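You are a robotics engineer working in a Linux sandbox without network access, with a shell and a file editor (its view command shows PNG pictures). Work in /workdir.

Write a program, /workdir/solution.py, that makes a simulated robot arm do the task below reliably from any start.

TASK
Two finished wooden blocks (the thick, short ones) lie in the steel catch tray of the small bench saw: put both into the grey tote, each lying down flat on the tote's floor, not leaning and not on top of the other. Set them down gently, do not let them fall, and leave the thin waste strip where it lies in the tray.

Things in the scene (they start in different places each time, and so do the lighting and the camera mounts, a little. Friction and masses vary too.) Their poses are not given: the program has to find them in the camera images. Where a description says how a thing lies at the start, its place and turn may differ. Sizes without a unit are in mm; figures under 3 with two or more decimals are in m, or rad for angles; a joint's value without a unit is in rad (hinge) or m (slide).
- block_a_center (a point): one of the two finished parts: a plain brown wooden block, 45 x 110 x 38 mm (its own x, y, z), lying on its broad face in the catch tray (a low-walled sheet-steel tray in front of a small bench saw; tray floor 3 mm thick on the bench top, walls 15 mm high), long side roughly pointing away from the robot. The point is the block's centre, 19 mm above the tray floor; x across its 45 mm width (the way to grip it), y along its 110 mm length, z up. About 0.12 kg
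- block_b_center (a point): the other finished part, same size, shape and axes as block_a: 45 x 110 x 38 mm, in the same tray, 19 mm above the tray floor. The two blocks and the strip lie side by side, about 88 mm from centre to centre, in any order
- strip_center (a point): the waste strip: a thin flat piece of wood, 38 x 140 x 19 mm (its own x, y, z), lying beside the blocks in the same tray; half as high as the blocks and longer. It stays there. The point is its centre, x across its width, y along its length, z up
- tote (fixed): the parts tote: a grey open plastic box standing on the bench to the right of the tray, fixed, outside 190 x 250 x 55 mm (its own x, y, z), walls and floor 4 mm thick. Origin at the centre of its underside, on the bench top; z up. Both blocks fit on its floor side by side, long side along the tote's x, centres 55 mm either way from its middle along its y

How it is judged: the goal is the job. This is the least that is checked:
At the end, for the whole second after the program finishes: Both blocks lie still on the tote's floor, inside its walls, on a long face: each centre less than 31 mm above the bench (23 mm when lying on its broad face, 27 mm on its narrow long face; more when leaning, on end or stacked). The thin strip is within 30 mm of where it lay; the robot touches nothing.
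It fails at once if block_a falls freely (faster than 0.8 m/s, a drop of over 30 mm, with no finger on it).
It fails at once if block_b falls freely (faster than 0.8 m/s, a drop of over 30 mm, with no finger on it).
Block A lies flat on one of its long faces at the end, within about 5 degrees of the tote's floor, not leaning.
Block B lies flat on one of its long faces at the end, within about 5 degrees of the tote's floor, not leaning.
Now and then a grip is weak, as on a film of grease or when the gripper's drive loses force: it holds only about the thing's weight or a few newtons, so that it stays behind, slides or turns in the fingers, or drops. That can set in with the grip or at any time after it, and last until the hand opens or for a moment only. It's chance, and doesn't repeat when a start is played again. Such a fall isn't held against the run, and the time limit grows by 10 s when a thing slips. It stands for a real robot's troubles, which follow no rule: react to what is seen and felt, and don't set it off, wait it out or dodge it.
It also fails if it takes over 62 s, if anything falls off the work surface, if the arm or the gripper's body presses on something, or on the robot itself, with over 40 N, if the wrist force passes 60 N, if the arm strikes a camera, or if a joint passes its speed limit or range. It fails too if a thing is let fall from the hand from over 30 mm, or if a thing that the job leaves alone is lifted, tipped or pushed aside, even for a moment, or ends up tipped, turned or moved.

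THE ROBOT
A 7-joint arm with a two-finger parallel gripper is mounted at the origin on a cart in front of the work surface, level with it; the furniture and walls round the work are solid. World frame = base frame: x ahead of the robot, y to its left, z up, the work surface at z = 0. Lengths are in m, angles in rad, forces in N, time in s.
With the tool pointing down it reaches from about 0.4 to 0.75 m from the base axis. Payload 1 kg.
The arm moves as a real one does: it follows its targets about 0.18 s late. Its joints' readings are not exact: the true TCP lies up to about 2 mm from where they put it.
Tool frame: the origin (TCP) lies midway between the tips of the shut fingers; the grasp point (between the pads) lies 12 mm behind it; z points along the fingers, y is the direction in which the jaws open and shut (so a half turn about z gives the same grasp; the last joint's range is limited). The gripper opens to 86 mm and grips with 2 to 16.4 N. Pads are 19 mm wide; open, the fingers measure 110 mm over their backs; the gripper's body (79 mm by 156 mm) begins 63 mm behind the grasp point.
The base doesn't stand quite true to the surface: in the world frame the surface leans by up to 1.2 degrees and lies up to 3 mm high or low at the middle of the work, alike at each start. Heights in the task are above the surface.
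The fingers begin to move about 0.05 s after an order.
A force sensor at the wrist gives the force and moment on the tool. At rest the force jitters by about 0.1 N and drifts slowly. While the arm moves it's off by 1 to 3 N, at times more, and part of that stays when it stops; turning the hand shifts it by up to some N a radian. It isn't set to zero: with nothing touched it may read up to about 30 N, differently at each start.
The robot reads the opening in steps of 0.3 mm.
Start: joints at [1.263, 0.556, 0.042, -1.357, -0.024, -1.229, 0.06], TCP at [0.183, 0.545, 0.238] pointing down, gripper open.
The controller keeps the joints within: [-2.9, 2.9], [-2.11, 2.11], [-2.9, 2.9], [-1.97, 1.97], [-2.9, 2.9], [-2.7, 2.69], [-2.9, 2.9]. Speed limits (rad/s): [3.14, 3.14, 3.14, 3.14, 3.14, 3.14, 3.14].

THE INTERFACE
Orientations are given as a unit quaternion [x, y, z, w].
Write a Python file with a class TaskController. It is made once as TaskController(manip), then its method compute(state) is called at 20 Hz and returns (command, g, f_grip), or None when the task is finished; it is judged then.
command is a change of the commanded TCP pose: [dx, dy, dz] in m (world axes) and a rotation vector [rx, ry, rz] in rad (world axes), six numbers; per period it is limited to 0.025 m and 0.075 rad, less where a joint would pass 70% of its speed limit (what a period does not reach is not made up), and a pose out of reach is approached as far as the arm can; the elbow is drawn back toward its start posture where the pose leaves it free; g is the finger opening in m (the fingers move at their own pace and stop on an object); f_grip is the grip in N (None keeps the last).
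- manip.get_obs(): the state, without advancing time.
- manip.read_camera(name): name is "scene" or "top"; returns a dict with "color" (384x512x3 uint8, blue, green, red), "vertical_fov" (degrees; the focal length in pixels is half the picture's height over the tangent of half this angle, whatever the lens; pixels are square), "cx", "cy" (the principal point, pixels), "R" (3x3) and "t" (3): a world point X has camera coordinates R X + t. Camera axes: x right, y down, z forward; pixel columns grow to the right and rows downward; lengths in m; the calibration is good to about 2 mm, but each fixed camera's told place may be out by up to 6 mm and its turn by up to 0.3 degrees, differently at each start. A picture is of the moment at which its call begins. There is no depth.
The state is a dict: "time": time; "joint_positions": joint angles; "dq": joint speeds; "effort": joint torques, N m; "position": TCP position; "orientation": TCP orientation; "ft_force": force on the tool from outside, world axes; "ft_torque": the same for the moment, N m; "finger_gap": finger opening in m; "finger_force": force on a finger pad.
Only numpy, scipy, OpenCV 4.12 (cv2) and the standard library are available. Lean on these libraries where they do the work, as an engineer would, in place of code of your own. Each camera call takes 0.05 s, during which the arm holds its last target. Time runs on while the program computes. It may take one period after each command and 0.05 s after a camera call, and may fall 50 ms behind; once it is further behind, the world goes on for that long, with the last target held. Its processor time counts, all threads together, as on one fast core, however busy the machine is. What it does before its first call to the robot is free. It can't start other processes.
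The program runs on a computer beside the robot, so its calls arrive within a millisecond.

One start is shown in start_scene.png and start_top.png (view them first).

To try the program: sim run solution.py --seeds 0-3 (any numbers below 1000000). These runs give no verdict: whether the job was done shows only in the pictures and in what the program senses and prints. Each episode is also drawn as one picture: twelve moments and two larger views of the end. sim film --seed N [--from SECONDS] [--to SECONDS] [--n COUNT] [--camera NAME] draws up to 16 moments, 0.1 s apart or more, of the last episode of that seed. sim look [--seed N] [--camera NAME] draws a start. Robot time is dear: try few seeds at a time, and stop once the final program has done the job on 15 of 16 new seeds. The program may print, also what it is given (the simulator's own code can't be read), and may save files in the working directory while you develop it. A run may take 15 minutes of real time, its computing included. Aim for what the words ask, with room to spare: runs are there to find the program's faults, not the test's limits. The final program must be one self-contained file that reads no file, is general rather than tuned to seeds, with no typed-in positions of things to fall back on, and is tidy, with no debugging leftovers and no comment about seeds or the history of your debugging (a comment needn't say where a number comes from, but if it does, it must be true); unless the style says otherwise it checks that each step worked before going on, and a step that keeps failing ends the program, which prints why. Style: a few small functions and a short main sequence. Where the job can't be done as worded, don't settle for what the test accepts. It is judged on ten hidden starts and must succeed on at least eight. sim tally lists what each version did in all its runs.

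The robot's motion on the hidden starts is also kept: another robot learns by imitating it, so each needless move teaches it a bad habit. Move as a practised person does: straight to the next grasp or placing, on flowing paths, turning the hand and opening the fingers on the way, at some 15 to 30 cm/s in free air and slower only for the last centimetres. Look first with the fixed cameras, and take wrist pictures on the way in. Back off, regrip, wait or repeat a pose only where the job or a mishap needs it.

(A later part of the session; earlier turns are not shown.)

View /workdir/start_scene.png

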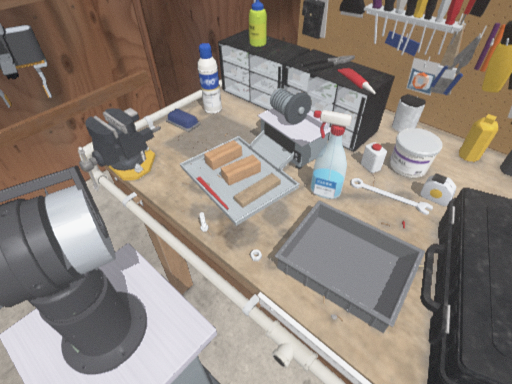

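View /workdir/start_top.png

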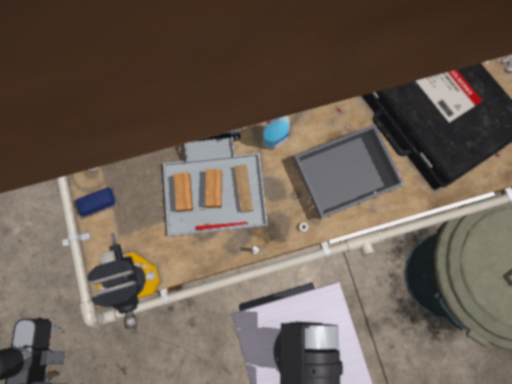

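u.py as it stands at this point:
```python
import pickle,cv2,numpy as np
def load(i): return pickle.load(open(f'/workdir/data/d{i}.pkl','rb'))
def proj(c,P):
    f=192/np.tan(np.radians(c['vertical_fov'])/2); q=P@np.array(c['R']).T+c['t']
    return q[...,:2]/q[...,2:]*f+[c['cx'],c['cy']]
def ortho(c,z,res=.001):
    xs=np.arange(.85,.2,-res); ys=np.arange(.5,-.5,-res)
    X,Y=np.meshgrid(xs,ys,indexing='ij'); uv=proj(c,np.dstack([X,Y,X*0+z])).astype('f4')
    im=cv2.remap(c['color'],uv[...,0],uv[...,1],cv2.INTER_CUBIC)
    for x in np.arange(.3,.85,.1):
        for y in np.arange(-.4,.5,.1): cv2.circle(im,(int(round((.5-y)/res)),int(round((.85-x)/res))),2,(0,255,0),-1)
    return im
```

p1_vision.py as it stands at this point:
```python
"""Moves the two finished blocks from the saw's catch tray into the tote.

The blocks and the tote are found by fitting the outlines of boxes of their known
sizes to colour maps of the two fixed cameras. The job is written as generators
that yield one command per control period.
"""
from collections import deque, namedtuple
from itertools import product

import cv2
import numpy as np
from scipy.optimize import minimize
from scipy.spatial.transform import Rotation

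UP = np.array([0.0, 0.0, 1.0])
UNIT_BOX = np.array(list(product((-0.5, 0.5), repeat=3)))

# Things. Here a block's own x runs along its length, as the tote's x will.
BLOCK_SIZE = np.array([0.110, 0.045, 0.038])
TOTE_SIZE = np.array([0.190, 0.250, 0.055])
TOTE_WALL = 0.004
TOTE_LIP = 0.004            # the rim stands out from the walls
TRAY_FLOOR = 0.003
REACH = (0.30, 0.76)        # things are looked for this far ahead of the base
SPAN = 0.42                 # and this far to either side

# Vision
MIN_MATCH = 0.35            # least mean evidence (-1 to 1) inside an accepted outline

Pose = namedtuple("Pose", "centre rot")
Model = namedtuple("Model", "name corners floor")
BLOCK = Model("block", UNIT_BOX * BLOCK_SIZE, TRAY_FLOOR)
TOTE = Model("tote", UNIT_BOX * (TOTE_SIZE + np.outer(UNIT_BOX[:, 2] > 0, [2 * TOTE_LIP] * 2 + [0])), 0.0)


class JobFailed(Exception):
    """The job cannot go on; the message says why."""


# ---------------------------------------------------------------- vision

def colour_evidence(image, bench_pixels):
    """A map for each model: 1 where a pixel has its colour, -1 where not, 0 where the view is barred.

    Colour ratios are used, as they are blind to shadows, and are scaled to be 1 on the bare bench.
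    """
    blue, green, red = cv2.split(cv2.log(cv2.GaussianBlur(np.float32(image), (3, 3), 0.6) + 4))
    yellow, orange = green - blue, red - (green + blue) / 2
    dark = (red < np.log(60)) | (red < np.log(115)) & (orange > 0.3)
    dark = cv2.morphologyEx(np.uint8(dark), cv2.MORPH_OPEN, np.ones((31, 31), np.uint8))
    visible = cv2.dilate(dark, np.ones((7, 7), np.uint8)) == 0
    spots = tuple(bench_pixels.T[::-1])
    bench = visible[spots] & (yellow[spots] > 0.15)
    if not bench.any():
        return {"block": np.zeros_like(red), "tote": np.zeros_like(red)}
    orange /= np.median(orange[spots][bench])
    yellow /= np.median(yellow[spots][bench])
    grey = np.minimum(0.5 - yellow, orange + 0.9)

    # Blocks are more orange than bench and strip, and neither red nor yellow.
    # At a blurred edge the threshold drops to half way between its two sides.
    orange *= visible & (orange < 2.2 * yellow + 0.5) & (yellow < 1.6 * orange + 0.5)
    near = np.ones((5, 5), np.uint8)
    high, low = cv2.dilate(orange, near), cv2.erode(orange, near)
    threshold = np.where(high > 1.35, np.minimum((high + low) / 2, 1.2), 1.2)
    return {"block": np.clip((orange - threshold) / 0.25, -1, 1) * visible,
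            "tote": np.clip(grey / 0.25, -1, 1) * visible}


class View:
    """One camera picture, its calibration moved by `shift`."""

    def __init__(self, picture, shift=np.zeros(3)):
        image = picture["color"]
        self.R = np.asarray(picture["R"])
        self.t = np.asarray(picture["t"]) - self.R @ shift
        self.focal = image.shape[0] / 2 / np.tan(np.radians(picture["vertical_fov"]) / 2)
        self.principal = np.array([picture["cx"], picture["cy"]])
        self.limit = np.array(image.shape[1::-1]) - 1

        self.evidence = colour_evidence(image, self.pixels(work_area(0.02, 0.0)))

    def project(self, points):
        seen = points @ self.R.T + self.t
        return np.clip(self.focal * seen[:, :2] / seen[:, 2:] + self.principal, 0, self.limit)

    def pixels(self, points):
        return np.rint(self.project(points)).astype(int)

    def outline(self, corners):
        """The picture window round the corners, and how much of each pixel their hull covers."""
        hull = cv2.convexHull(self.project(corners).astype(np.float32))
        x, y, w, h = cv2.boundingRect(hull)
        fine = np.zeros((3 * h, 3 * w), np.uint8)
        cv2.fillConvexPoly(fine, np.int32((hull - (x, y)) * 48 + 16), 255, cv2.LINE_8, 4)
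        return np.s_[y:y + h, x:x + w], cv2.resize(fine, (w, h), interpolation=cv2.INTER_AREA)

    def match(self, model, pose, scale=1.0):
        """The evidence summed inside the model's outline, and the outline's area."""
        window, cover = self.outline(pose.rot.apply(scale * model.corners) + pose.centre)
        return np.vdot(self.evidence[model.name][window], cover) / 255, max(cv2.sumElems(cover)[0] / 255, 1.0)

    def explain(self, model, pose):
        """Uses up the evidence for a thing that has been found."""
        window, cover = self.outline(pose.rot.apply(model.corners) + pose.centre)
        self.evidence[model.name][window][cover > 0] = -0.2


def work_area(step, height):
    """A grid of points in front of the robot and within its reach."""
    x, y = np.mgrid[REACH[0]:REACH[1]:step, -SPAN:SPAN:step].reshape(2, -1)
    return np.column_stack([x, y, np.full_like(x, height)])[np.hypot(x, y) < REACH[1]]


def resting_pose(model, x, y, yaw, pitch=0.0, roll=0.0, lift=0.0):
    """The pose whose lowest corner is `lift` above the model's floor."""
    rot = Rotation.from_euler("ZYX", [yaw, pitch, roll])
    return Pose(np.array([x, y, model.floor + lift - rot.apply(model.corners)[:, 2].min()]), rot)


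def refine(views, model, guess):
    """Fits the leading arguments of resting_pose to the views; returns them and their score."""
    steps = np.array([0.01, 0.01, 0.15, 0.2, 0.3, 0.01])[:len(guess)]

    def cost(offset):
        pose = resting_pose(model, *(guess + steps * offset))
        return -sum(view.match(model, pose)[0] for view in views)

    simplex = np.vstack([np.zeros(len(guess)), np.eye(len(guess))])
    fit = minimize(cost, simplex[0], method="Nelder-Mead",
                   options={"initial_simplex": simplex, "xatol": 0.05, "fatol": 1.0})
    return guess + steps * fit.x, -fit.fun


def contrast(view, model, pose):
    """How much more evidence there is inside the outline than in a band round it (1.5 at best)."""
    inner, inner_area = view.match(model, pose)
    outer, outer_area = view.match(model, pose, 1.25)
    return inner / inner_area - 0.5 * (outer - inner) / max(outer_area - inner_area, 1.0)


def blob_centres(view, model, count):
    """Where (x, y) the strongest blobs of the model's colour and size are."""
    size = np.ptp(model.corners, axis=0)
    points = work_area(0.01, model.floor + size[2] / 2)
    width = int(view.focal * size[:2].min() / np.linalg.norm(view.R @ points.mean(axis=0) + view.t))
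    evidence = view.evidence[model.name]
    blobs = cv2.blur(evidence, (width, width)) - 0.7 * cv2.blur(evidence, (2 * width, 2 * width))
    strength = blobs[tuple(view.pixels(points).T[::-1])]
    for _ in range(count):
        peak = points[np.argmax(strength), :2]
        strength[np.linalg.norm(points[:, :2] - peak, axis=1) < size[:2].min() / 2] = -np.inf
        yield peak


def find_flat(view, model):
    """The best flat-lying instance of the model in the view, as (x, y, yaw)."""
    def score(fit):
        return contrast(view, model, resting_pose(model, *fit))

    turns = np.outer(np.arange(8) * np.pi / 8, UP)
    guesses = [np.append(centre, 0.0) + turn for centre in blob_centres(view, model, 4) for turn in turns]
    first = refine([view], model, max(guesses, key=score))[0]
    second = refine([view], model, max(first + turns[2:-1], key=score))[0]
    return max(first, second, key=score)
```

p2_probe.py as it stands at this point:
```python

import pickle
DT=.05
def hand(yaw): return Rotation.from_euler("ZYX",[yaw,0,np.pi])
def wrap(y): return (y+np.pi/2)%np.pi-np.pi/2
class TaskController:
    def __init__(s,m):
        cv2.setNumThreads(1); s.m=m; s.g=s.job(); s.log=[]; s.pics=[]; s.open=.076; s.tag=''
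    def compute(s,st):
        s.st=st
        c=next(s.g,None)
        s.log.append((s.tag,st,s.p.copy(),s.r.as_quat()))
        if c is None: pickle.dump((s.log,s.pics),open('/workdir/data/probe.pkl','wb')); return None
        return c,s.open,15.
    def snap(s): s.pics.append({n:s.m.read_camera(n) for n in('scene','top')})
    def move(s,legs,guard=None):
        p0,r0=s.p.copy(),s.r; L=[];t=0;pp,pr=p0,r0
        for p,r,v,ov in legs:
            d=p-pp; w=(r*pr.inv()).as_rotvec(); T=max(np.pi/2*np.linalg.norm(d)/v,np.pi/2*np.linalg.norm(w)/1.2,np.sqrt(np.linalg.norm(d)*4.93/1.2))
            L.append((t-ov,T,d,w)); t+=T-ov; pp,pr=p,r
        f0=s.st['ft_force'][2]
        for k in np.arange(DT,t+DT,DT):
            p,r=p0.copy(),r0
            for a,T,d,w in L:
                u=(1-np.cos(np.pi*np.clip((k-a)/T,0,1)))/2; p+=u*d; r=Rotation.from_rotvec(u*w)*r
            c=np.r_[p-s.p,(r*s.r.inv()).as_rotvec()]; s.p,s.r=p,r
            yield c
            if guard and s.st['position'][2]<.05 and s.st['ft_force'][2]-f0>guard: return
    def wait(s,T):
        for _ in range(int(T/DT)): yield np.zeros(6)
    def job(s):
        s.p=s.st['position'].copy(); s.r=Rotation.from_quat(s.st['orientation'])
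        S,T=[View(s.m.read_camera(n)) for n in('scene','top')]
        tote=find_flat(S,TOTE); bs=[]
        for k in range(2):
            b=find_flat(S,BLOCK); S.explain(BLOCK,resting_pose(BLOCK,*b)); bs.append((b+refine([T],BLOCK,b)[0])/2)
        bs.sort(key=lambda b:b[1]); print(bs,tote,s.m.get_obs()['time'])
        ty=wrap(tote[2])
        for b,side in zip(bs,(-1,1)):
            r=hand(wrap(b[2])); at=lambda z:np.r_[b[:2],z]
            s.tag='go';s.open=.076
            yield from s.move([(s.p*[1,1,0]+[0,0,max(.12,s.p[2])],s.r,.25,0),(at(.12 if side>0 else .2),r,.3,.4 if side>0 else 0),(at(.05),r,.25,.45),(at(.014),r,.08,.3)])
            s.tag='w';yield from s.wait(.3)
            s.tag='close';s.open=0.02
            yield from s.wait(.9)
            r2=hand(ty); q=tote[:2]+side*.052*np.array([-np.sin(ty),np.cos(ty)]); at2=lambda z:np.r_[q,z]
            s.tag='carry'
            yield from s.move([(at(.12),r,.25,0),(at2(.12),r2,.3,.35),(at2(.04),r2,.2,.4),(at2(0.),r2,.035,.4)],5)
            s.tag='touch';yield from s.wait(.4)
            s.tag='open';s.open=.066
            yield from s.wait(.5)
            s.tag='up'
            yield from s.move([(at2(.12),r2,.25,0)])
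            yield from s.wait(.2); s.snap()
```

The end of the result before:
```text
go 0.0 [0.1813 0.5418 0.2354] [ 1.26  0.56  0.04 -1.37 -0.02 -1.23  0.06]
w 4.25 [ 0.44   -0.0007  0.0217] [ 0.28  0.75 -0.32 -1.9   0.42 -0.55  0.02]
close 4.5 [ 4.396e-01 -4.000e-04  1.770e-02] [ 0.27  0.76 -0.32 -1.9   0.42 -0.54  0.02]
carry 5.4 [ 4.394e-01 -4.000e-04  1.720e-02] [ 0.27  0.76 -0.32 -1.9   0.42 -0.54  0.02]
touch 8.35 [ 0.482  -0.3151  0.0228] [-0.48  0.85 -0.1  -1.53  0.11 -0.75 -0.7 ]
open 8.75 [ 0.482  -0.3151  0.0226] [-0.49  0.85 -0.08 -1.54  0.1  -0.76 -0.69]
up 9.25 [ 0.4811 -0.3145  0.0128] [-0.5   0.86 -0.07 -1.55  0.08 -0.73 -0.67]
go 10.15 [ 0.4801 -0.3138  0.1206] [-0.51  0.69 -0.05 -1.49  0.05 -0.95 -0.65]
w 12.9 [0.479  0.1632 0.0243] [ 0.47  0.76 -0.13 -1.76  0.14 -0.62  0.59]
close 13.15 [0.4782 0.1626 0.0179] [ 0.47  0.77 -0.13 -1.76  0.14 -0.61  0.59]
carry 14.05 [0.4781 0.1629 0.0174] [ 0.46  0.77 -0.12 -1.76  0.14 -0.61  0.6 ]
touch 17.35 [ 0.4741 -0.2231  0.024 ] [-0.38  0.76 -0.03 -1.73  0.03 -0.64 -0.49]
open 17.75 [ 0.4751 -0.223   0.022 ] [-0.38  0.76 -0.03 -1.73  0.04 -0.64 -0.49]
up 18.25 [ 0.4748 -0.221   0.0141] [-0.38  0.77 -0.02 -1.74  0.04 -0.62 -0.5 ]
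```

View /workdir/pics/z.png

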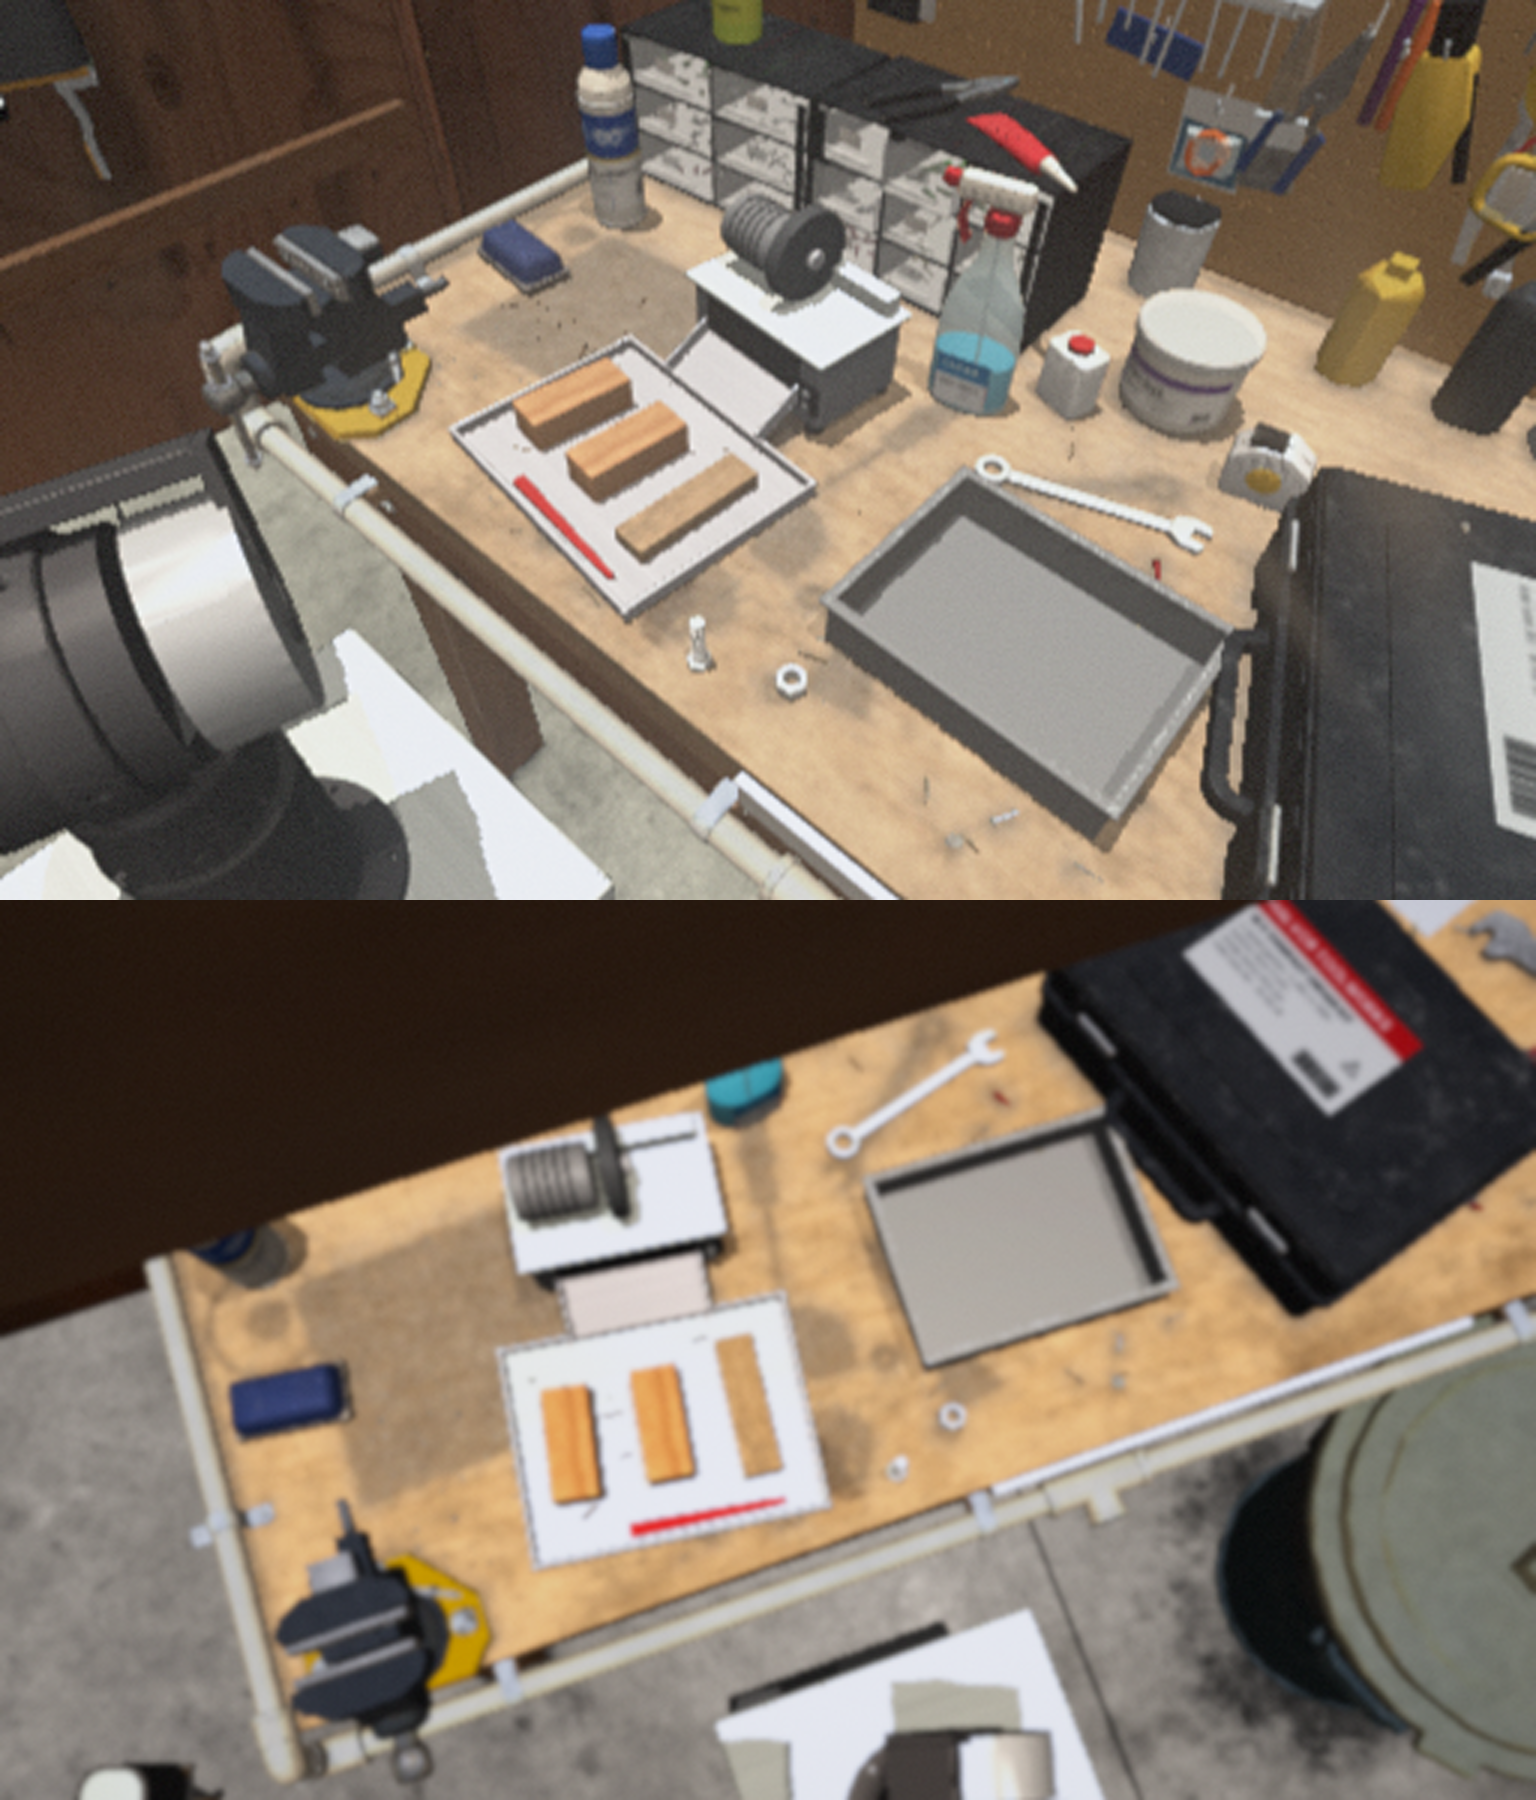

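```bash
cd /workdir; python3 - <<'E'
from u import *
from scipy.optimize import least_squares
d=load(8)
for n,a,b in (('vise jaw R',(345,268),(410,1612)),('vise jaw2 R',(318,300),(413,1645)),('vise jaw L',(250,252),(300,1675)),('case corner',(1322,470),(1045,985)),('label',(1472,563),(1183,952)),('saw corner',(838,360),(728,1232))):
    A=np.array(a)/3+[0,40];B=(np.array(b)-[0,900])/3+[0,40]
    r=least_squares(lambda P:np.r_[proj(d['scene'],P)-A,proj(d['top'],P)-B],[.4,0,.1]);print(n,r.x.round(3),r.fun.round(1))
E
```

```text
vise jaw R [0.326 0.359 0.162] [-2.9  1.3  0.  -3.1]
vise jaw2 R [0.3   0.371 0.137] [-2.1  0.9 -0.  -2.2]
vise jaw L [0.3   0.466 0.148] [ 0.6 -0.2  0.   0.6]
case corner [ 0.702 -0.388  0.135] [-4.4  0.9  3.8 -4.6]
label [ 0.675 -0.507  0.148] [-0.1  0.   0.2 -0.2]
saw corner [ 0.573 -0.01   0.112] [-3.6  1.1  1.3 -3.7]
```

```bash
cd /workdir; cat > solution.py <<'E'
"""Moves the two finished blocks from the saw's catch tray into the tote.

The blocks and the tote are found by fitting the outlines of boxes of their known sizes
to colour maps of the fixed cameras. The motions are generators that yield one command
per control period; the main sequence is `job`, at the end.
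"""
from collections import deque, namedtuple
from itertools import product

import cv2
import numpy as np
from scipy.ndimage import convolve1d
from scipy.optimize import minimize
from scipy.spatial.transform import Rotation, Slerp

UP = np.array([0.0, 0.0, 1.0])
UNIT_BOX = np.array(list(product((-0.5, 0.5), repeat=3)))

# Things (m). Here a block's own x runs along its length.
BLOCK_SIZE = np.array([0.110, 0.045, 0.038])
TOTE_SIZE = np.array([0.190, 0.250, 0.055])
TOTE_WALL = 0.004
TOTE_LIP = 0.004            # the rim stands out from the walls
TRAY_FLOOR = 0.003
SLOT_OFFSET = 0.046         # keeps the gripper's body within the tote's outline

# Vision
REACH = (0.30, 0.76)        # things are looked for this far ahead of the base
SPAN = 0.42                 # and this far to either side
MIN_CONTRAST = {"block": 0.65, "tote": 1.0}
MAX_DISAGREEMENT = 0.025    # between the two cameras

# Robot
PERIOD = 0.05
START_TARGET = np.array([0.183, 0.545, 0.238])  # commanded TCP at the start; the arm sags below it
TIP_DEPTH = 0.006           # of the fingertips below a gripped block's centre
FINGER_SIZE = np.array([0.019, 0.012, 0.0])
TRAVEL_HEIGHT = 0.135       # a carried block clears the tote's rim and the saw's table
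FAST, BRISK, SLOW, CREEP = 0.28, 0.20, 0.07, 0.018  # m/s
TURN_RATE = 1.0             # rad/s
MAX_TILT = 0.7              # of the hand, to grip a leaning block
OPENINGS = (0.076, 0.068, 0.060)
RELEASE_GAP = 0.062
HELD_GAP = (0.032, 0.057)
FIRM_GRIP, SOFT_GRIP = 16.0, 5.0    # N
TOUCH, PRESS = 3.0, 6.0             # N, rise of the upward force
MAX_MISHAPS = 4

Pose = namedtuple("Pose", "centre rot")
Leg = namedtuple("Leg", "point rot speed")
Model = namedtuple("Model", "name corners floor")
BLOCK = Model("block", UNIT_BOX * BLOCK_SIZE, TRAY_FLOOR)
TOTE = Model("tote", UNIT_BOX * (TOTE_SIZE + 2 * TOTE_LIP * np.outer(UNIT_BOX[:, 2] > 0, 1 - UP)), 0.0)


class Mishap(Exception):
    """A step went wrong; the job goes on after a fresh look."""


class JobFailed(Exception):
    """The job cannot go on."""


# ------------------------------------------------------------------ geometry

def resting_pose(model, x, y, yaw, pitch=0.0, roll=0.0, lift=0.0):
    """The pose whose lowest corner is `lift` above the model's floor."""
    rot = Rotation.from_euler("ZYX", [yaw, pitch, roll])
    return Pose(np.array([x, y, model.floor + abs(lift) - rot.apply(model.corners)[:, 2].min()]), rot)


def to_world(pose, points):
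    return pose.rot.apply(points) + pose.centre


def to_local(pose, points):
    return pose.rot.inv().apply(points - pose.centre)


def at_height(point, z):
    return np.array([point[0], point[1], z])


def distance_to_block(block, points):
    """The least level distance from the points to the block's footprint; negative inside it."""
    footprint = cv2.convexHull(np.float32(to_world(block, BLOCK.corners)[:, :2]))
    return min(-cv2.pointPolygonTest(footprint, (x, y), True) for x, y, _ in points)


def beyond_wall(tote, points):
    """How far each point lies outside the tote's outer walls; negative inside."""
    return np.max(np.abs(to_local(tote, points)[:, :2]) - TOTE_SIZE[:2] / 2, axis=1)


# ------------------------------------------------------------------ vision

def work_area(step, height):
    """A grid of points in front of the robot and within its reach."""
    x, y = np.mgrid[REACH[0]:REACH[1]:step, -SPAN:SPAN:step].reshape(2, -1)
    return np.column_stack([x, y, np.full_like(x, height)])[np.hypot(x, y) < REACH[1]]


def colour_evidence(image, bench_pixels):
    """A map for each model: 1 where a pixel has its colour, -1 where not, 0 where the view is barred.

    Colour ratios are used, as they are blind to shadows, and are scaled to be 1 on the bare bench.
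    """
    blue, green, red = cv2.split(cv2.log(cv2.GaussianBlur(np.float32(image), (3, 3), 0.6) + 4))
    yellow, orange = green - blue, red - (green + blue) / 2
    dark = (red < np.log(60)) | (red < np.log(115)) & (orange > 0.3)
    shelf = cv2.morphologyEx(np.uint8(dark), cv2.MORPH_OPEN, np.ones((41, 41), np.uint8))
    visible = cv2.dilate(shelf, np.ones((7, 7), np.uint8)) == 0
    spots = tuple(bench_pixels.T[::-1])
    bench = visible[spots] & (yellow[spots] > 0.15)
    if not bench.any():
        return {"block": np.zeros_like(red), "tote": np.zeros_like(red)}
    orange /= np.median(orange[spots][bench])
    yellow /= np.median(yellow[spots][bench])
    grey = np.minimum(0.5 - yellow, orange + 0.9)

    # Blocks are more orange than bench and strip, and neither red nor yellow.
    # At a blurred edge the threshold drops to half way between its two sides.
    orange *= visible & (orange < 2.2 * yellow + 0.5) & (yellow < 1.6 * orange + 0.5)
    near = np.ones((5, 5), np.uint8)
    high, low = cv2.dilate(orange, near), cv2.erode(orange, near)
    threshold = np.where(high > 1.35, np.minimum((high + low) / 2, 1.2), 1.2)
    return {"block": np.clip((orange - threshold) / 0.2, -1, 1) * visible,
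            "tote": np.clip(grey / 0.25, -1, 1) * visible}


class View:
    """One camera picture; `shift` corrects the camera's told place."""

    def __init__(self, picture, shift=(0.0, 0.0, 0.0)):
        image = picture["color"]
        self.R = np.asarray(picture["R"])
        self.origin = shift - self.R.T @ picture["t"]
        self.focal = image.shape[0] / 2 / np.tan(np.radians(picture["vertical_fov"]) / 2)
        self.principal = np.array([picture["cx"], picture["cy"]])
        self.limit = np.array(image.shape[1::-1]) - 1
        self.evidence = colour_evidence(image, self.pixels(work_area(0.02, 0.0)))

    def project(self, points):
        seen = (points - self.origin) @ self.R.T
        return np.clip(self.focal * seen[:, :2] / seen[:, 2:] + self.principal, 0, self.limit)

    def pixels(self, points):
        return np.rint(self.project(points)).astype(int)

    def outline(self, corners):
        """The picture window round the corners, and how much (0-255) of each pixel their hull covers."""
        hull = cv2.convexHull(np.float32(self.project(corners)))
        x, y, w, h = cv2.boundingRect(hull)
        fine = np.zeros((3 * h, 3 * w), np.uint8)
        cv2.fillConvexPoly(fine, np.int32(16 * (3 * (hull - (x, y)) + 1)), 255, shift=4)
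        return np.s_[y:y + h, x:x + w], cv2.resize(fine, (w, h), interpolation=cv2.INTER_AREA)

    def match(self, model, pose, scale=1.0):
        """The evidence summed inside the model's outline, and the outline's area."""
        window, cover = self.outline(to_world(pose, scale * model.corners))
        area = max(cv2.sumElems(cover)[0] / 255, 1.0)
        return np.vdot(self.evidence[model.name][window], cover) / 255, area

    def contrast(self, model, pose):
        """How much more evidence there is inside the outline than in a band round it (1.5 at best)."""
        inner, inner_area = self.match(model, pose)
        outer, outer_area = self.match(model, pose, 1.25)
        return inner / inner_area - 0.5 * (outer - inner) / max(outer_area - inner_area, 1.0)

    def limit_block_evidence(self, corners, low, high):
        """Clips the evidence for a block inside the outline of the corners."""
        window, cover = self.outline(corners)
        patch = self.evidence["block"][window]
        patch[cover > 64] = np.clip(patch[cover > 64], low, high)


def refine(view, model, guess):
    """Fits the leading arguments of resting_pose to the view; returns them and their score."""
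    steps = np.array([0.01, 0.01, 0.15, 0.2, 0.3])[:len(guess)]
    simplex = np.vstack([np.zeros(len(guess)), np.eye(len(guess))])
    fit = minimize(lambda offset: -view.match(model, resting_pose(model, *(guess + steps * offset)))[0],
                   simplex[0], method="Nelder-Mead",
                   options={"initial_simplex": simplex, "xatol": 0.05, "fatol": 1.0})
    return guess + steps * fit.x, -fit.fun


def blob_centres(view, model, count):
    """Where (x, y) the strongest blobs of the model's colour and size are."""
    size = np.ptp(model.corners, axis=0)
    points = work_area(0.01, model.floor + size[2] / 2)
    width = int(view.focal * size[:2].min() / np.linalg.norm(points.mean(axis=0) - view.origin))
    evidence = view.evidence[model.name]
    blobs = cv2.blur(evidence, (width, width)) - 0.7 * cv2.blur(evidence, (2 * width, 2 * width))
    strength = blobs[tuple(view.pixels(points).T[::-1])]
    for _ in range(count):
        peak = points[np.argmax(strength), :2]
        strength[np.linalg.norm(points[:, :2] - peak, axis=1) < size[:2].min() / 2] = -np.inf
        yield peak


def find_flat(view, model):
    """The best flat-lying instance of the model in the view, as (x, y, yaw)."""
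    def score(fit):
        return view.contrast(model, resting_pose(model, *fit))

    turns = np.outer(np.arange(8) * np.pi / 8, UP)
    guesses = [np.append(centre, 0.0) + turn for centre in blob_centres(view, model, 4) for turn in turns]
    first = refine(view, model, max(guesses, key=score))[0]
    second = refine(view, model, max(first + turns[2:-1], key=score))[0]
    return max(first, second, key=score)


def find_any(view, tote):
    """The best instance of a block, taken to lie flat unless it fits clearly better leaning."""
    fit = find_flat(view, BLOCK)
    evidence = view.evidence["block"].copy()
    sides = to_local(tote, np.array([view.origin, at_height(fit, 0.0)]))
    for axis, sign in product((0, 1), (-1, 1)):
        camera_outside, block_outside = sign * sides[:, axis] > TOTE_SIZE[axis] / 2
        if camera_outside != block_outside:     # this wall may hide part of the block
            view.limit_block_evidence(to_world(tote, TOTE.corners[sign * UNIT_BOX[:, axis] > 0]), -0.1, 1)

    fit, score = refine(view, BLOCK, fit)
    area = view.match(BLOCK, resting_pose(BLOCK, *fit))[1]
    guesses = [np.r_[fit + turn * UP, pitch, 0.0] for turn in (-0.7, 0.0, 0.7) for pitch in (-0.5, 0.5)]
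    leaning, leaning_score = max((refine(view, BLOCK, guess) for guess in guesses), key=lambda f: f[1])
    view.evidence["block"] = evidence
    return leaning if leaning_score > score + 0.05 * area else fit


def accept(view, model, fit):
    """The fit's pose, if the view bears it out. A block's evidence is then used up."""
    pose = resting_pose(model, *fit)
    if view.contrast(model, pose) < MIN_CONTRAST[model.name]:
        raise JobFailed(f"a {model.name} cannot be found in the scene picture")
    if model is BLOCK:
        view.limit_block_evidence(to_world(pose, BLOCK.corners), -0.2, -0.2)
    return pose


def first_look(manip):
    """The tote, the blocks, and the scene camera's correction: half way to the top camera's reading."""
    scene, top = (View(manip.read_camera(name)) for name in ("scene", "top"))
    tote = accept(scene, TOTE, find_flat(scene, TOTE))
    blocks, offsets = [], []
    for _ in range(2):
        fit = find_flat(scene, BLOCK)
        blocks.append(accept(scene, BLOCK, fit))
        from_top = resting_pose(BLOCK, *refine(top, BLOCK, fit)[0])
        offset = from_top.centre - blocks[-1].centre
        if top.contrast(BLOCK, from_top) > MIN_CONTRAST["block"] and np.linalg.norm(offset) < MAX_DISAGREEMENT:
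            offsets.append(offset)
            blocks[-1] = Pose(blocks[-1].centre, Rotation.concatenate([blocks[-1].rot, from_top.rot]).mean())
    shift = np.mean(offsets, axis=0) / 2 if offsets else np.zeros(3)
    tote, *blocks = (Pose(pose.centre + shift, pose.rot) for pose in [tote, *blocks])
    return tote, blocks, shift


def look_again(manip, tote, shift):
    """Both blocks, however they lie. The arm stands in the top camera's way, so only the other is used."""
    scene = View(manip.read_camera("scene"), shift)
    return [accept(scene, BLOCK, find_any(scene, tote)) for _ in range(2)]


# ------------------------------------------------------------------ planning

def hand_rotation(point, jaw_axis, tilt=0.0):
    """Fingers down, jaws along the axis, the way round that turns the last joint least."""
    radial = np.arctan2(point[1], point[0])
    yaw = radial + (np.arctan2(jaw_axis[1], jaw_axis[0]) - radial) % np.pi - np.pi / 2
    return Rotation.from_euler("ZYX", [yaw, tilt, np.pi])


def plan_grasp(block, other, tote):
    """The TCP pose and opening that leave the fingers most room, as near the block's centre as may be."""
    length, *across = block.rot.as_matrix().T
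    jaw_axis = min(across, key=lambda axis: abs(axis[2]))
    ahead = hand_rotation(block.centre, jaw_axis).apply([1, 0, 0])
    pitch = np.arctan(-length[2] / (length @ ahead))
    rot = hand_rotation(block.centre, jaw_axis, np.clip(pitch, -MAX_TILT, MAX_TILT))

    def grasp_at(along, aside):
        return Pose(block.centre + rot.apply([along, aside, TIP_DEPTH]), rot)

    def merit(opening, along, aside):
        room = [0.012, (opening - BLOCK_SIZE[1]) / 2 - abs(aside)]
        for side in (-1, 1):
            middle = [0, side * (opening + FINGER_SIZE[1]) / 2, 0]
            finger = to_world(grasp_at(along, aside), UNIT_BOX[::2] * FINGER_SIZE + middle)
            wall = beyond_wall(tote, finger)
            room += [distance_to_block(other, finger), max(wall.min() - TOTE_LIP, -wall.max() - TOTE_WALL)]
        return min(room) - 0.1 * (abs(along) + abs(aside) - opening)

    options = product(OPENINGS, (0.0, -0.02, 0.02), (0.0, -0.005, 0.005, -0.01, 0.01))
    opening, along, aside = max(options, key=lambda option: merit(*option))
    return grasp_at(along, aside), opening


def is_stowed(block, tote):
    """Whether the block lies on a long face on the tote's floor."""
    inside = beyond_wall(tote, to_world(block, BLOCK.corners)).max() < 0.008
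    return inside and block.centre[2] < TOTE_WALL + BLOCK_SIZE[1] / 2 + 0.004


def plan_transfer(blocks, tote):
    """Which block to move next, the other block, and a free place in the tote.

    The nearer block goes first and to the far place, so that no block is carried over the other.
    A block that has fallen flat into the tote is moved only if it leaves no room for the other.
    """
    slots = [to_world(tote, [0, side * SLOT_OFFSET, 0]) for side in (-1, 1)]
    slots = [Pose(at_height(slot, TOTE_WALL + BLOCK_SIZE[2] / 2), tote.rot) for slot in slots]
    slots.sort(key=lambda slot: slot.centre[1])
    blocks = sorted(blocks, key=lambda b: (is_stowed(b, tote), np.linalg.norm(b.centre - tote.centre)))
    grid = np.mgrid[-0.5:0.5:7j, -0.5:0.5:4j, 0:1].reshape(3, -1).T * BLOCK_SIZE
    for block, other in (blocks, blocks[::-1]):
        for slot in slots:
            if distance_to_block(other, to_world(slot, grid)) > 0.025:
                return block, other, slot
    raise JobFailed("there is no free place in the tote")


# ------------------------------------------------------------------ motion

class Arm:
    """The commanded pose and grip, and what the robot feels."""

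    def __init__(self, state):
        self.target = START_TARGET
        self.rot = hand_rotation(START_TARGET, Rotation.from_quat(state["orientation"]).apply([0, 1, 0]))
        self.opening, self.grip = OPENINGS[0], FIRM_GRIP
        self.lift_forces = deque(maxlen=14)
        self.sense(state)

    def sense(self, state):
        self.position = np.array(state["position"])
        self.gap, self.pad_force = state["finger_gap"], state["finger_force"]
        self.lift_forces.append(state["ft_force"][2])

    def holds_block(self):
        return HELD_GAP[0] < self.gap < HELD_GAP[1]

    def pushed_up(self, force):
        """Whether the upward force has just risen by this much; the sensor has no fixed zero."""
        return self.lift_forces[-1] - np.median(self.lift_forces) > force

    def step(self, point, rot):
        shift = point - self.target
        shift *= 0.025 / max(np.linalg.norm(shift), 0.025)
        command = np.r_[shift, (rot * self.rot.inv()).as_rotvec()]
        self.target, self.rot = self.target + shift, rot
        yield command, self.opening, self.grip

    def wait(self, done, timeout):
        """Holds still until done() or the timeout; returns done()."""
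        for _ in range(round(timeout / PERIOD)):
            if done():
                break
            yield from self.step(self.target, self.rot)
        return done()

    def move(self, legs, stop=lambda: False):
        """Flows through the legs with rounded corners; returns whether stop() cut it short."""
        points = np.array([self.target] + [leg.point for leg in legs])
        rots = Rotation.concatenate([self.rot] + [leg.rot for leg in legs])
        travel = np.linalg.norm(np.diff(points, axis=0), axis=1) / [leg.speed for leg in legs]
        turn = (rots[1:] * rots[:-1].inv()).magnitude() / TURN_RATE
        knots = np.r_[0, np.cumsum(np.maximum(travel, turn) + 1e-6)]
        window = np.hanning(11)[1:-1]
        lead = len(window) // 2 * PERIOD
        times = np.clip(np.arange(PERIOD - lead, knots[-1] + lead + PERIOD, PERIOD), 0, knots[-1])
        path = np.column_stack([np.interp(times, knots, axis) for axis in points.T]
                               + [(Slerp(knots, rots)(times) * self.rot.inv()).as_rotvec()])
        path = convolve1d(path, window / window.sum(), axis=0, mode="nearest")
        for point, rot in zip(path[:, :3], Rotation.from_rotvec(path[:, 3:]) * self.rot):
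            yield from self.step(point, rot)
            if stop():
                return True
        return False

    def ease_off(self, rise):
        """After a contact, takes back the lead that the target has over the lagging arm."""
        rest = at_height(self.target, self.position[2] + rise)
        while not np.allclose(self.target, rest):
            yield from self.step(rest, self.rot)

    def open_to(self, gap):
        self.opening, self.grip = gap, FIRM_GRIP
        if not (yield from self.wait(lambda: self.gap > gap - 0.008 and self.pad_force < 1, 1.5)):
            raise JobFailed("the fingers do not open")

    def rise(self):
        """The leg straight up to travelling height."""
        return Leg(at_height(self.target, max(self.target[2], TRAVEL_HEIGHT)), self.rot, FAST)


def reach(arm, grasp, opening, speed):
    """Brings the open fingers round the block."""
    top = arm.rise()
    back = grasp.rot.apply(-UP)
    hover = grasp.centre + 0.085 * back
    away = at_height(top.point - hover, 0.0)
    glide = at_height(hover + away * 0.12 / max(np.linalg.norm(away), 0.24), top.point[2])
    legs = [top, Leg(glide, grasp.rot, FAST), Leg(hover, grasp.rot, FAST),
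            Leg(grasp.centre + 0.03 * back, grasp.rot, BRISK), Leg(grasp.centre, grasp.rot, speed)]

    def blocked():
        if arm.position[2] > TOTE_SIZE[2] + 0.02:
            arm.opening = opening
        return np.linalg.norm(arm.position - grasp.centre) < 0.07 and arm.pushed_up(PRESS)

    def arrived():
        return np.linalg.norm(arm.position - grasp.centre) < 0.004

    if not (yield from arm.move(legs, blocked)):
        yield from arm.wait(lambda: arrived() or blocked(), 0.6)
    if blocked():
        yield from arm.ease_off(0.003)
        if (arm.position - grasp.centre) @ back > 0.013:
            raise Mishap("a finger landed on something beside the block")
    elif np.linalg.norm(arm.position - grasp.centre) > 0.008:
        raise Mishap("the hand did not get to the block")


def grip(arm):
    """Closes the fingers and checks that they hold a block firmly."""
    arm.opening = 0.0
    firm = yield from arm.wait(lambda: arm.holds_block() and arm.pad_force > 0.7 * FIRM_GRIP, 0.9)
    if not firm:
        raise Mishap("the grip is weak" if arm.holds_block() else "the fingers missed the block")
    yield from arm.step(arm.target, arm.rot)


def set_down(arm, slot):
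    """Carries the block to the slot and lowers it until it rests; returns whether it felt as expected."""
    rot = hand_rotation(slot.centre, slot.rot.apply([0, 1, 0]))
    seat = slot.centre - TIP_DEPTH * UP
    creep = Leg(seat - 0.025 * UP, rot, CREEP)
    legs = [arm.rise(), Leg(at_height(seat, TRAVEL_HEIGHT), rot, FAST),
            Leg(seat + 0.04 * UP, rot, BRISK), Leg(seat + 0.015 * UP, rot, SLOW), creep]

    def touched_or_lost():
        above_seat = arm.position - seat
        lowering = arm.target[2] < arm.position[2] < 0.11 and np.linalg.norm(above_seat[:2]) < 0.02
        force = TOUCH if above_seat[2] < 0.025 else PRESS
        return not arm.holds_block() or lowering and arm.pushed_up(force)

    stopped = yield from arm.move(legs, touched_or_lost)
    as_expected = abs(arm.position[2] - seat[2] - 0.002) < 0.010
    if arm.holds_block() and arm.position[2] > seat[2] and not as_expected:
        # The block has slid or turned in the fingers: a soft grip lets the floor level it.
        yield from arm.ease_off(0.0)
        arm.grip = SOFT_GRIP
        stopped = yield from arm.move([creep], lambda: not arm.holds_block() or arm.pushed_up(PRESS))
    if not arm.holds_block():
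        raise Mishap("the block slipped out of the fingers")
    arm.opening = RELEASE_GAP
    yield from arm.ease_off(0.0)
    yield from arm.open_to(RELEASE_GAP)
    return stopped and as_expected


def withdraw(arm):
    """Lifts the open hand clear of the scene camera's view of the bench."""
    top = arm.rise()
    yield from arm.move([top._replace(rot=hand_rotation(top.point, arm.rot.apply([0, 1, 0])))])
    yield from arm.wait(lambda: abs(arm.position[2] - top.point[2]) < 0.01, 0.5)


# ------------------------------------------------------------------ the job

def job(manip, arm):
    tote, blocks, shift = first_look(manip)
    mishaps = 0
    while not all(is_stowed(block, tote) for block in blocks):
        if mishaps > MAX_MISHAPS:
            raise JobFailed("the blocks are not both flat in the tote after repeated tries")
        block, other, slot = plan_transfer(blocks, tote)
        try:
            yield from reach(arm, *plan_grasp(block, other, tote), SLOW / 2 if mishaps else SLOW)
            yield from grip(arm)
            if (yield from set_down(arm, slot)) and not (mishaps or is_stowed(other, tote)):
                blocks = [slot, other]
                continue
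        except Mishap as mishap:
            print(f"Mishap: {mishap}.")
            yield from arm.open_to(max(arm.gap, RELEASE_GAP))
        yield from withdraw(arm)
        blocks = look_again(manip, tote, shift)
        mishaps += 1
    print("Both blocks lie flat in the tote.")


class TaskController:
    def __init__(self, manip):
        cv2.setNumThreads(1)
        self.arm = Arm(manip.get_obs())
        self.steps = job(manip, self.arm)

    def compute(self, state):
        self.arm.sense(state)
        try:
            return next(self.steps, None)
        except JobFailed as failure:
            print(f"Stopping: {failure}.")
            return None
E
cat > synth.py <<'E'
# offline test of look_again: paste a rendered block into real pictures
import solution as S, numpy as np, cv2, pickle, time, sys
from u import load
from solution import *
np.set_printoptions(precision=3,suppress=True)
class M:
    def __init__(s,d): s.d=d
    def read_camera(s,n): return s.d[n]
def fill(v,pts,k=4):
    m=np.zeros((384*k,512*k),'u1'); cv2.fillConvexPoly(m,np.int32(16*(cv2.convexHull(np.float32(v.project(pts)))*k+(k-1)/2)),255,8,4)
    return cv2.resize(m,(512,384),interpolation=cv2.INTER_AREA)/255.
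def paste(pic,v,tote,pose,col,rng):
    im=pic['color'].astype('f4'); C=to_world(pose,BLOCK.corners); acc=0;tot=0
    for ax in range(3):
        for sg in(-1,1):
            n=pose.rot.as_matrix()[:,ax]*sg; f=C[sg*UNIT_BOX[:,ax]>0]
            if n@(v.origin-f[0])>0:
                m=fill(v,f); acc=acc+m[...,None]*col*(.55+.45*max(n[2],0)); tot=tot+m
    c=acc/np.maximum(tot,1e-6)[...,None]; a=fill(v,C)
    sides=to_local(tote,np.array([v.origin,pose.centre]))
    for ax in(0,1):
        for sg in(-1,1):
            o=sg*sides[:,ax]>TOTE_SIZE[ax]/2
            if o[0]!=o[1]: a=a*(1-fill(v,to_world(tote,TOTE.corners[sg*UNIT_BOX[:,ax]>0])))
    out=im*(1-a[...,None])+(c+rng.normal(0,2,im.shape))*a[...,None]
    return dict(pic,color=np.uint8(np.clip(out,0,255)))
if __name__=='__main__':
  rng=np.random.default_rng(0); cv2.setNumThreads(1)
  for i in range(12):
    d=load(i); tote,bl,sh=first_look(M(d)); v=View(d['scene'],sh)
    b,o,slot=plan_transfer(bl,tote); g,op=plan_grasp(b,o,tote)
    print(i,sh,b.centre,o.centre,slot.centre,g.centre-b.centre,op,g.rot.as_euler('ZYX'))
    u=v.pixels(b.centre[None]+[0,0,.019])[0]; col=d['scene']['color'][u[1]-2:u[1]+3,u[0]-4:u[0]+5].mean((0,1))
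    m=cv2.dilate(np.uint8(fill(v,to_world(b,BLOCK.corners))>0),np.ones((5,5),'u1'))
    base=d['scene']['color'].copy(); base[m>0]=180; base=dict(d['scene'],color=base)
    tc=tote.centre
    for name,f in dict(inflat=(tc[0]+rng.uniform(-.02,.02),tc[1]+rng.uniform(-.06,.06),rng.normal(0,.4)),
        narrow=(tc[0],tc[1]+.04,rng.normal(0,.3),0,np.pi/2),
        bywall=(*to_world(tote,tote.rot.inv().apply(tote.rot.apply([0,.16*np.sign(tote.rot.apply([0,1,0])[1]),0])))[:2],tote.rot.as_euler('ZYX')[0]),
        rim=(tc[0],tc[1]+.1,1.4,-.6),traywall=(b.centre[0],b.centre[1]-.04,rng.normal(0,.5),rng.choice([-.17,.17]))).items():
        P=resting_pose(BLOCK,*f); pic=paste(base,v,tote,P,col,rng); t=time.time()
        try: r=look_again(M({'scene':pic}),tote,sh)
        except JobFailed as e: print('   ',name,e); continue
        t=time.time()-t; r.sort(key=lambda q:np.linalg.norm(q.centre-P.centre))
        ang=lambda a,b:np.degrees(np.arccos(min(1,abs(a.rot.apply([1,0,0])@b.rot.apply([1,0,0])))))
        print('    %9s'%name,((r[0].centre-P.centre)*1e3).round(),'%3.0f'%ang(r[0],P),is_stowed(r[0],tote),'| other',((r[1].centre-o.centre)*1e3).round(),'%3.0f  %.1fs'%(ang(r[1],o),t))
  tote,bl,sh=first_look(M(load(0)))
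  for p in pickle.load(open('data/probe.pkl','rb'))[1]:
    print([(q.centre,q.rot.as_euler('ZYX'),is_stowed(q,tote)) for q in look_again(M(p),tote,sh)])
E
OMP_NUM_THREADS=1 python3 synth.py
```

```text
0 [ 0.002 -0.001  0.   ] [ 0.437 -0.003  0.022] [0.476 0.17  0.022] [ 0.48  -0.313  0.023] [ 0.    -0.    -0.006] 0.076 [-0.348  0.     3.142]
       inflat [1. 0. 0.]   0 True | other [-11. -14.  16.]  13  0.7s
       narrow [ 3.  2. -4.]   3 True | other [-11. -12.  15.]  12  0.6s
       bywall [0. 0. 0.]   0 False | other [-19. -26.  27.]  30  0.8s
          rim [-3. -2.  5.]   1 False | other [-13. -18.  20.]  15  0.7s
     traywall [ 5.  6. -9.]  12 False | other [-11. -15.  17.]  15  0.6s
1 [-0.001  0.006 -0.   ] [0.51  0.055 0.022] [0.503 0.144 0.022] [ 0.471 -0.258  0.023] [ 0.     0.    -0.006] 0.076 [0.108 0.    3.142]
       inflat [1. 0. 0.]   0 True | other [0. 0. 0.]   1  1.1s
       narrow [ 3.  2. -4.]   3 True | other [0. 0. 0.]   1  0.6s
       bywall [1. 3. 0.]   4 False | other [-1. -1. -0.]   3  0.6s
          rim [0. 0. 0.]   0 False | other [0. 0. 0.]   1  0.6s
     traywall [ 6.  6. -9.]  13 False | other [0. 0. 0.]   1  0.7s
2 [ 0.004 -0.001  0.   ] [0.46  0.025 0.022] [0.48  0.11  0.022] [ 0.459 -0.316  0.023] [ 0.     0.    -0.006] 0.076 [-0.287  0.     3.142]
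       inflat [ 1.  0. -0.]   0 True | other [-18. -20.  26.]  29  0.6s
       narrow [ 3.  1. -4.]   4 True | other [-18. -20.  26.]  29  0.6s
       bywall [2. 1. 0.]   1 False | other [-18. -20.  26.]  29  0.7s
          rim [-0. -0.  1.]   0 False | other [-19. -22.  28.]  33  0.7s
     traywall [ 6.  6. -9.]  11 False | other [-2.  2. -0.]   1  0.9s
3 [ 0.003 -0.002 -0.   ] [0.496 0.018 0.022] [0.502 0.19  0.022] [ 0.47  -0.29   0.023] [ 0.     0.    -0.006] 0.076 [0.11  0.    3.142]
       inflat [1. 0. 0.]   0 True | other [-0. -0. -0.]   1  0.7s
       narrow [-1.  0.  2.]   2 True | other [-0. -0. -0.]   1  0.9s
       bywall [1. 1. 0.]   1 False | other [-0. -0. -0.]   1  0.8s
          rim [-1. -0.  2.]   0 False | other [-0. -0. -0.]   1  0.9s
     traywall [ 6.  6. -9.]  11 False | other [-0. -0. -0.]   1  0.8s
4 [ 0.001 -0.     0.   ] [0.485 0.081 0.022] [0.469 0.166 0.022] [ 0.459 -0.274  0.023] [ 0.     0.    -0.006] 0.076 [0.06  0.    3.142]
       inflat [-0.  0.  0.]   0 True | other [-12. -16.  19.]  13  0.6s
       narrow [ 3.  1. -4.]   2 True | other [-12. -16.  19.]  13  0.8s
       bywall [1. 0. 0.]   1 False | other [ -8. -11.  13.]   6  0.7s
          rim [-2. -1.  3.]   5 False | other [-10. -15.  19.]  13  0.5s
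     traywall [ 6.  6. -9.]  13 False | other [-0.  1.  0.]   2  0.5s
5 [-0.  0.  0.] [0.498 0.066 0.022] [0.48  0.243 0.022] [ 0.421 -0.3    0.023] [ 0.     0.    -0.006] 0.076 [0.029 0.    3.142]
       inflat [0. 0. 0.]   0 True | other [-1. -0.  0.]   1  0.6s
       narrow [-3. -2.  7.]   7 False | other [-1. -0.  0.]   1  0.7s
       bywall [1. 0. 0.]   0 False | other [-1. -0.  0.]   1  0.7s
          rim [-2. -1.  4.]   2 False | other [-1. -0.  0.]   0  0.8s
     traywall [ 0. -0.  0.]   0 False | other [-1. -0.  0.]   1  0.7s
6 [-0.001 -0.003 -0.   ] [0.486 0.07  0.022] [0.467 0.244 0.022] [ 0.406 -0.318  0.023] [ 0.     0.    -0.006] 0.076 [0.228 0.    3.142]
       inflat [0. 0. 0.]   0 True | other [ 1. -1.  0.]   2  0.6s
       narrow [ 2.  1. -4.]   3 True | other [ 1. -1.  0.]   2  0.7s
       bywall [ 1. -0.  0.]   1 False | other [ 1. -1.  0.]   2  0.8s
          rim [-1. -1.  5.]   5 False | other [ 1. -1.  0.]   2  0.8s
     traywall [-0. -1. -0.]   1 False | other [ 1. -1.  0.]   2  0.7s
7 [0.005 0.003 0.   ] [0.471 0.144 0.022] [0.496 0.219 0.022] [ 0.516 -0.283  0.023] [ 0.019 -0.008 -0.006] 0.076 [-0.148  0.     3.142]
       inflat [1. 0. 0.]   0 True | other [-16. -17.  27.]  24  0.7s
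       narrow [ 4.  1. -4.]   3 True | other [-13. -13.  25.]  23  0.7s
       bywall [0. 0. 0.]   1 False | other [-12. -13.  24.]  23  0.8s
          rim [-1. -1.  1.]   2 False | other [-12. -13.  24.]  23  0.8s
     traywall [ 6.  7. -9.]  14 False | other [-12. -13.  24.]  23  0.7s
8 [-0.002 -0.001  0.   ] [0.434 0.116 0.022] [0.44  0.203 0.022] [ 0.494 -0.324  0.023] [ 0.     0.    -0.006] 0.076 [-0.115  0.     3.142]
       inflat [ 0. -0.  0.]   0 True | other [-12. -20.  26.]  25  0.8s
       narrow [ 4.  1. -3.]   3 True | other [ -9. -17.  24.]  26  0.8s
       bywall [0. 0. 0.]   2 False | other [ -9. -17.  24.]  26  0.7s
          rim [-3. -1.  4.]   2 False | other [-13. -22.  26.]  26  0.8s
     traywall [ 5.  7. -9.]  13 False | other [-13. -22.  26.]  26  0.8s
9 [ 0.005 -0.001 -0.   ] [0.503 0.148 0.022] [0.498 0.234 0.022] [ 0.492 -0.241  0.023] [ 0.     0.    -0.006] 0.076 [-0.024  0.     3.142]
       inflat [1. 0. 0.]   0 True | other [0. 1. 0.]   1  0.6s
       narrow [ 3.  2. -4.]   1 True | other [0. 1. 0.]   1  0.7s
       bywall [1. 0. 0.]   0 False | other [0. 1. 0.]   1  0.7s
          rim [ 1.  1. -1.]  14 False | other [0. 1. 0.]   1  0.8s
     traywall [ 8.  6. -9.]  13 False | other [0. 1. 0.]   1  0.6s
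10 [-0.001 -0.001  0.   ] [0.438 0.041 0.022] [0.448 0.216 0.022] [ 0.405 -0.29   0.023] [ 0.     0.    -0.006] 0.076 [-0.081  0.     3.142]
       inflat [1. 0. 0.]   0 True | other [-0.  1.  0.]   0  0.6s
       narrow [ 2.  1. -4.]   3 True | other [0. 0. 0.]   1  0.8s
       bywall [-0.  0.  0.]   1 False | other [-0.  1.  0.]   0  0.8s
          rim [-1. -1.  3.]   4 False | other [0. 0. 0.]   1  0.9s
     traywall [-0. -1.  1.]   2 False | other [0. 0. 0.]   1  0.8s
11 [-0.     0.001  0.   ] [0.43  0.062 0.022] [0.426 0.147 0.022] [ 0.496 -0.273  0.023] [ 0.     0.    -0.006] 0.076 [0.122 0.    3.142]
       inflat [1. 0. 0.]   0 True | other [-2. -0. -0.]   2  0.9s
       narrow [ 4.  2. -3.]   3 True | other [-2. -0. -0.]   2  0.8s
       bywall [1. 1. 0.]   0 False | other [-2. -0. -0.]   2  0.7s
          rim [-4. -3.  7.]   3 False | other [-0. -0.  0.]   2  0.7s
     traywall [ 6.  6. -9.]  10 False | other [-2. -0. -0.]   2  0.7s
[(array([ 0.48 , -0.321,  0.022]), array([0.067, 0.   , 0.   ]), np.True_), (array([0.461, 0.152, 0.05 ]), array([-2.986, -0.37 ,  0.638]), np.False_)]
[(array([ 0.48 , -0.321,  0.022]), array([-3.082,  0.   ,  0.   ]), np.True_), (array([ 0.468, -0.228,  0.022]), array([0.062, 0.   , 0.   ]), np.True_)]
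```

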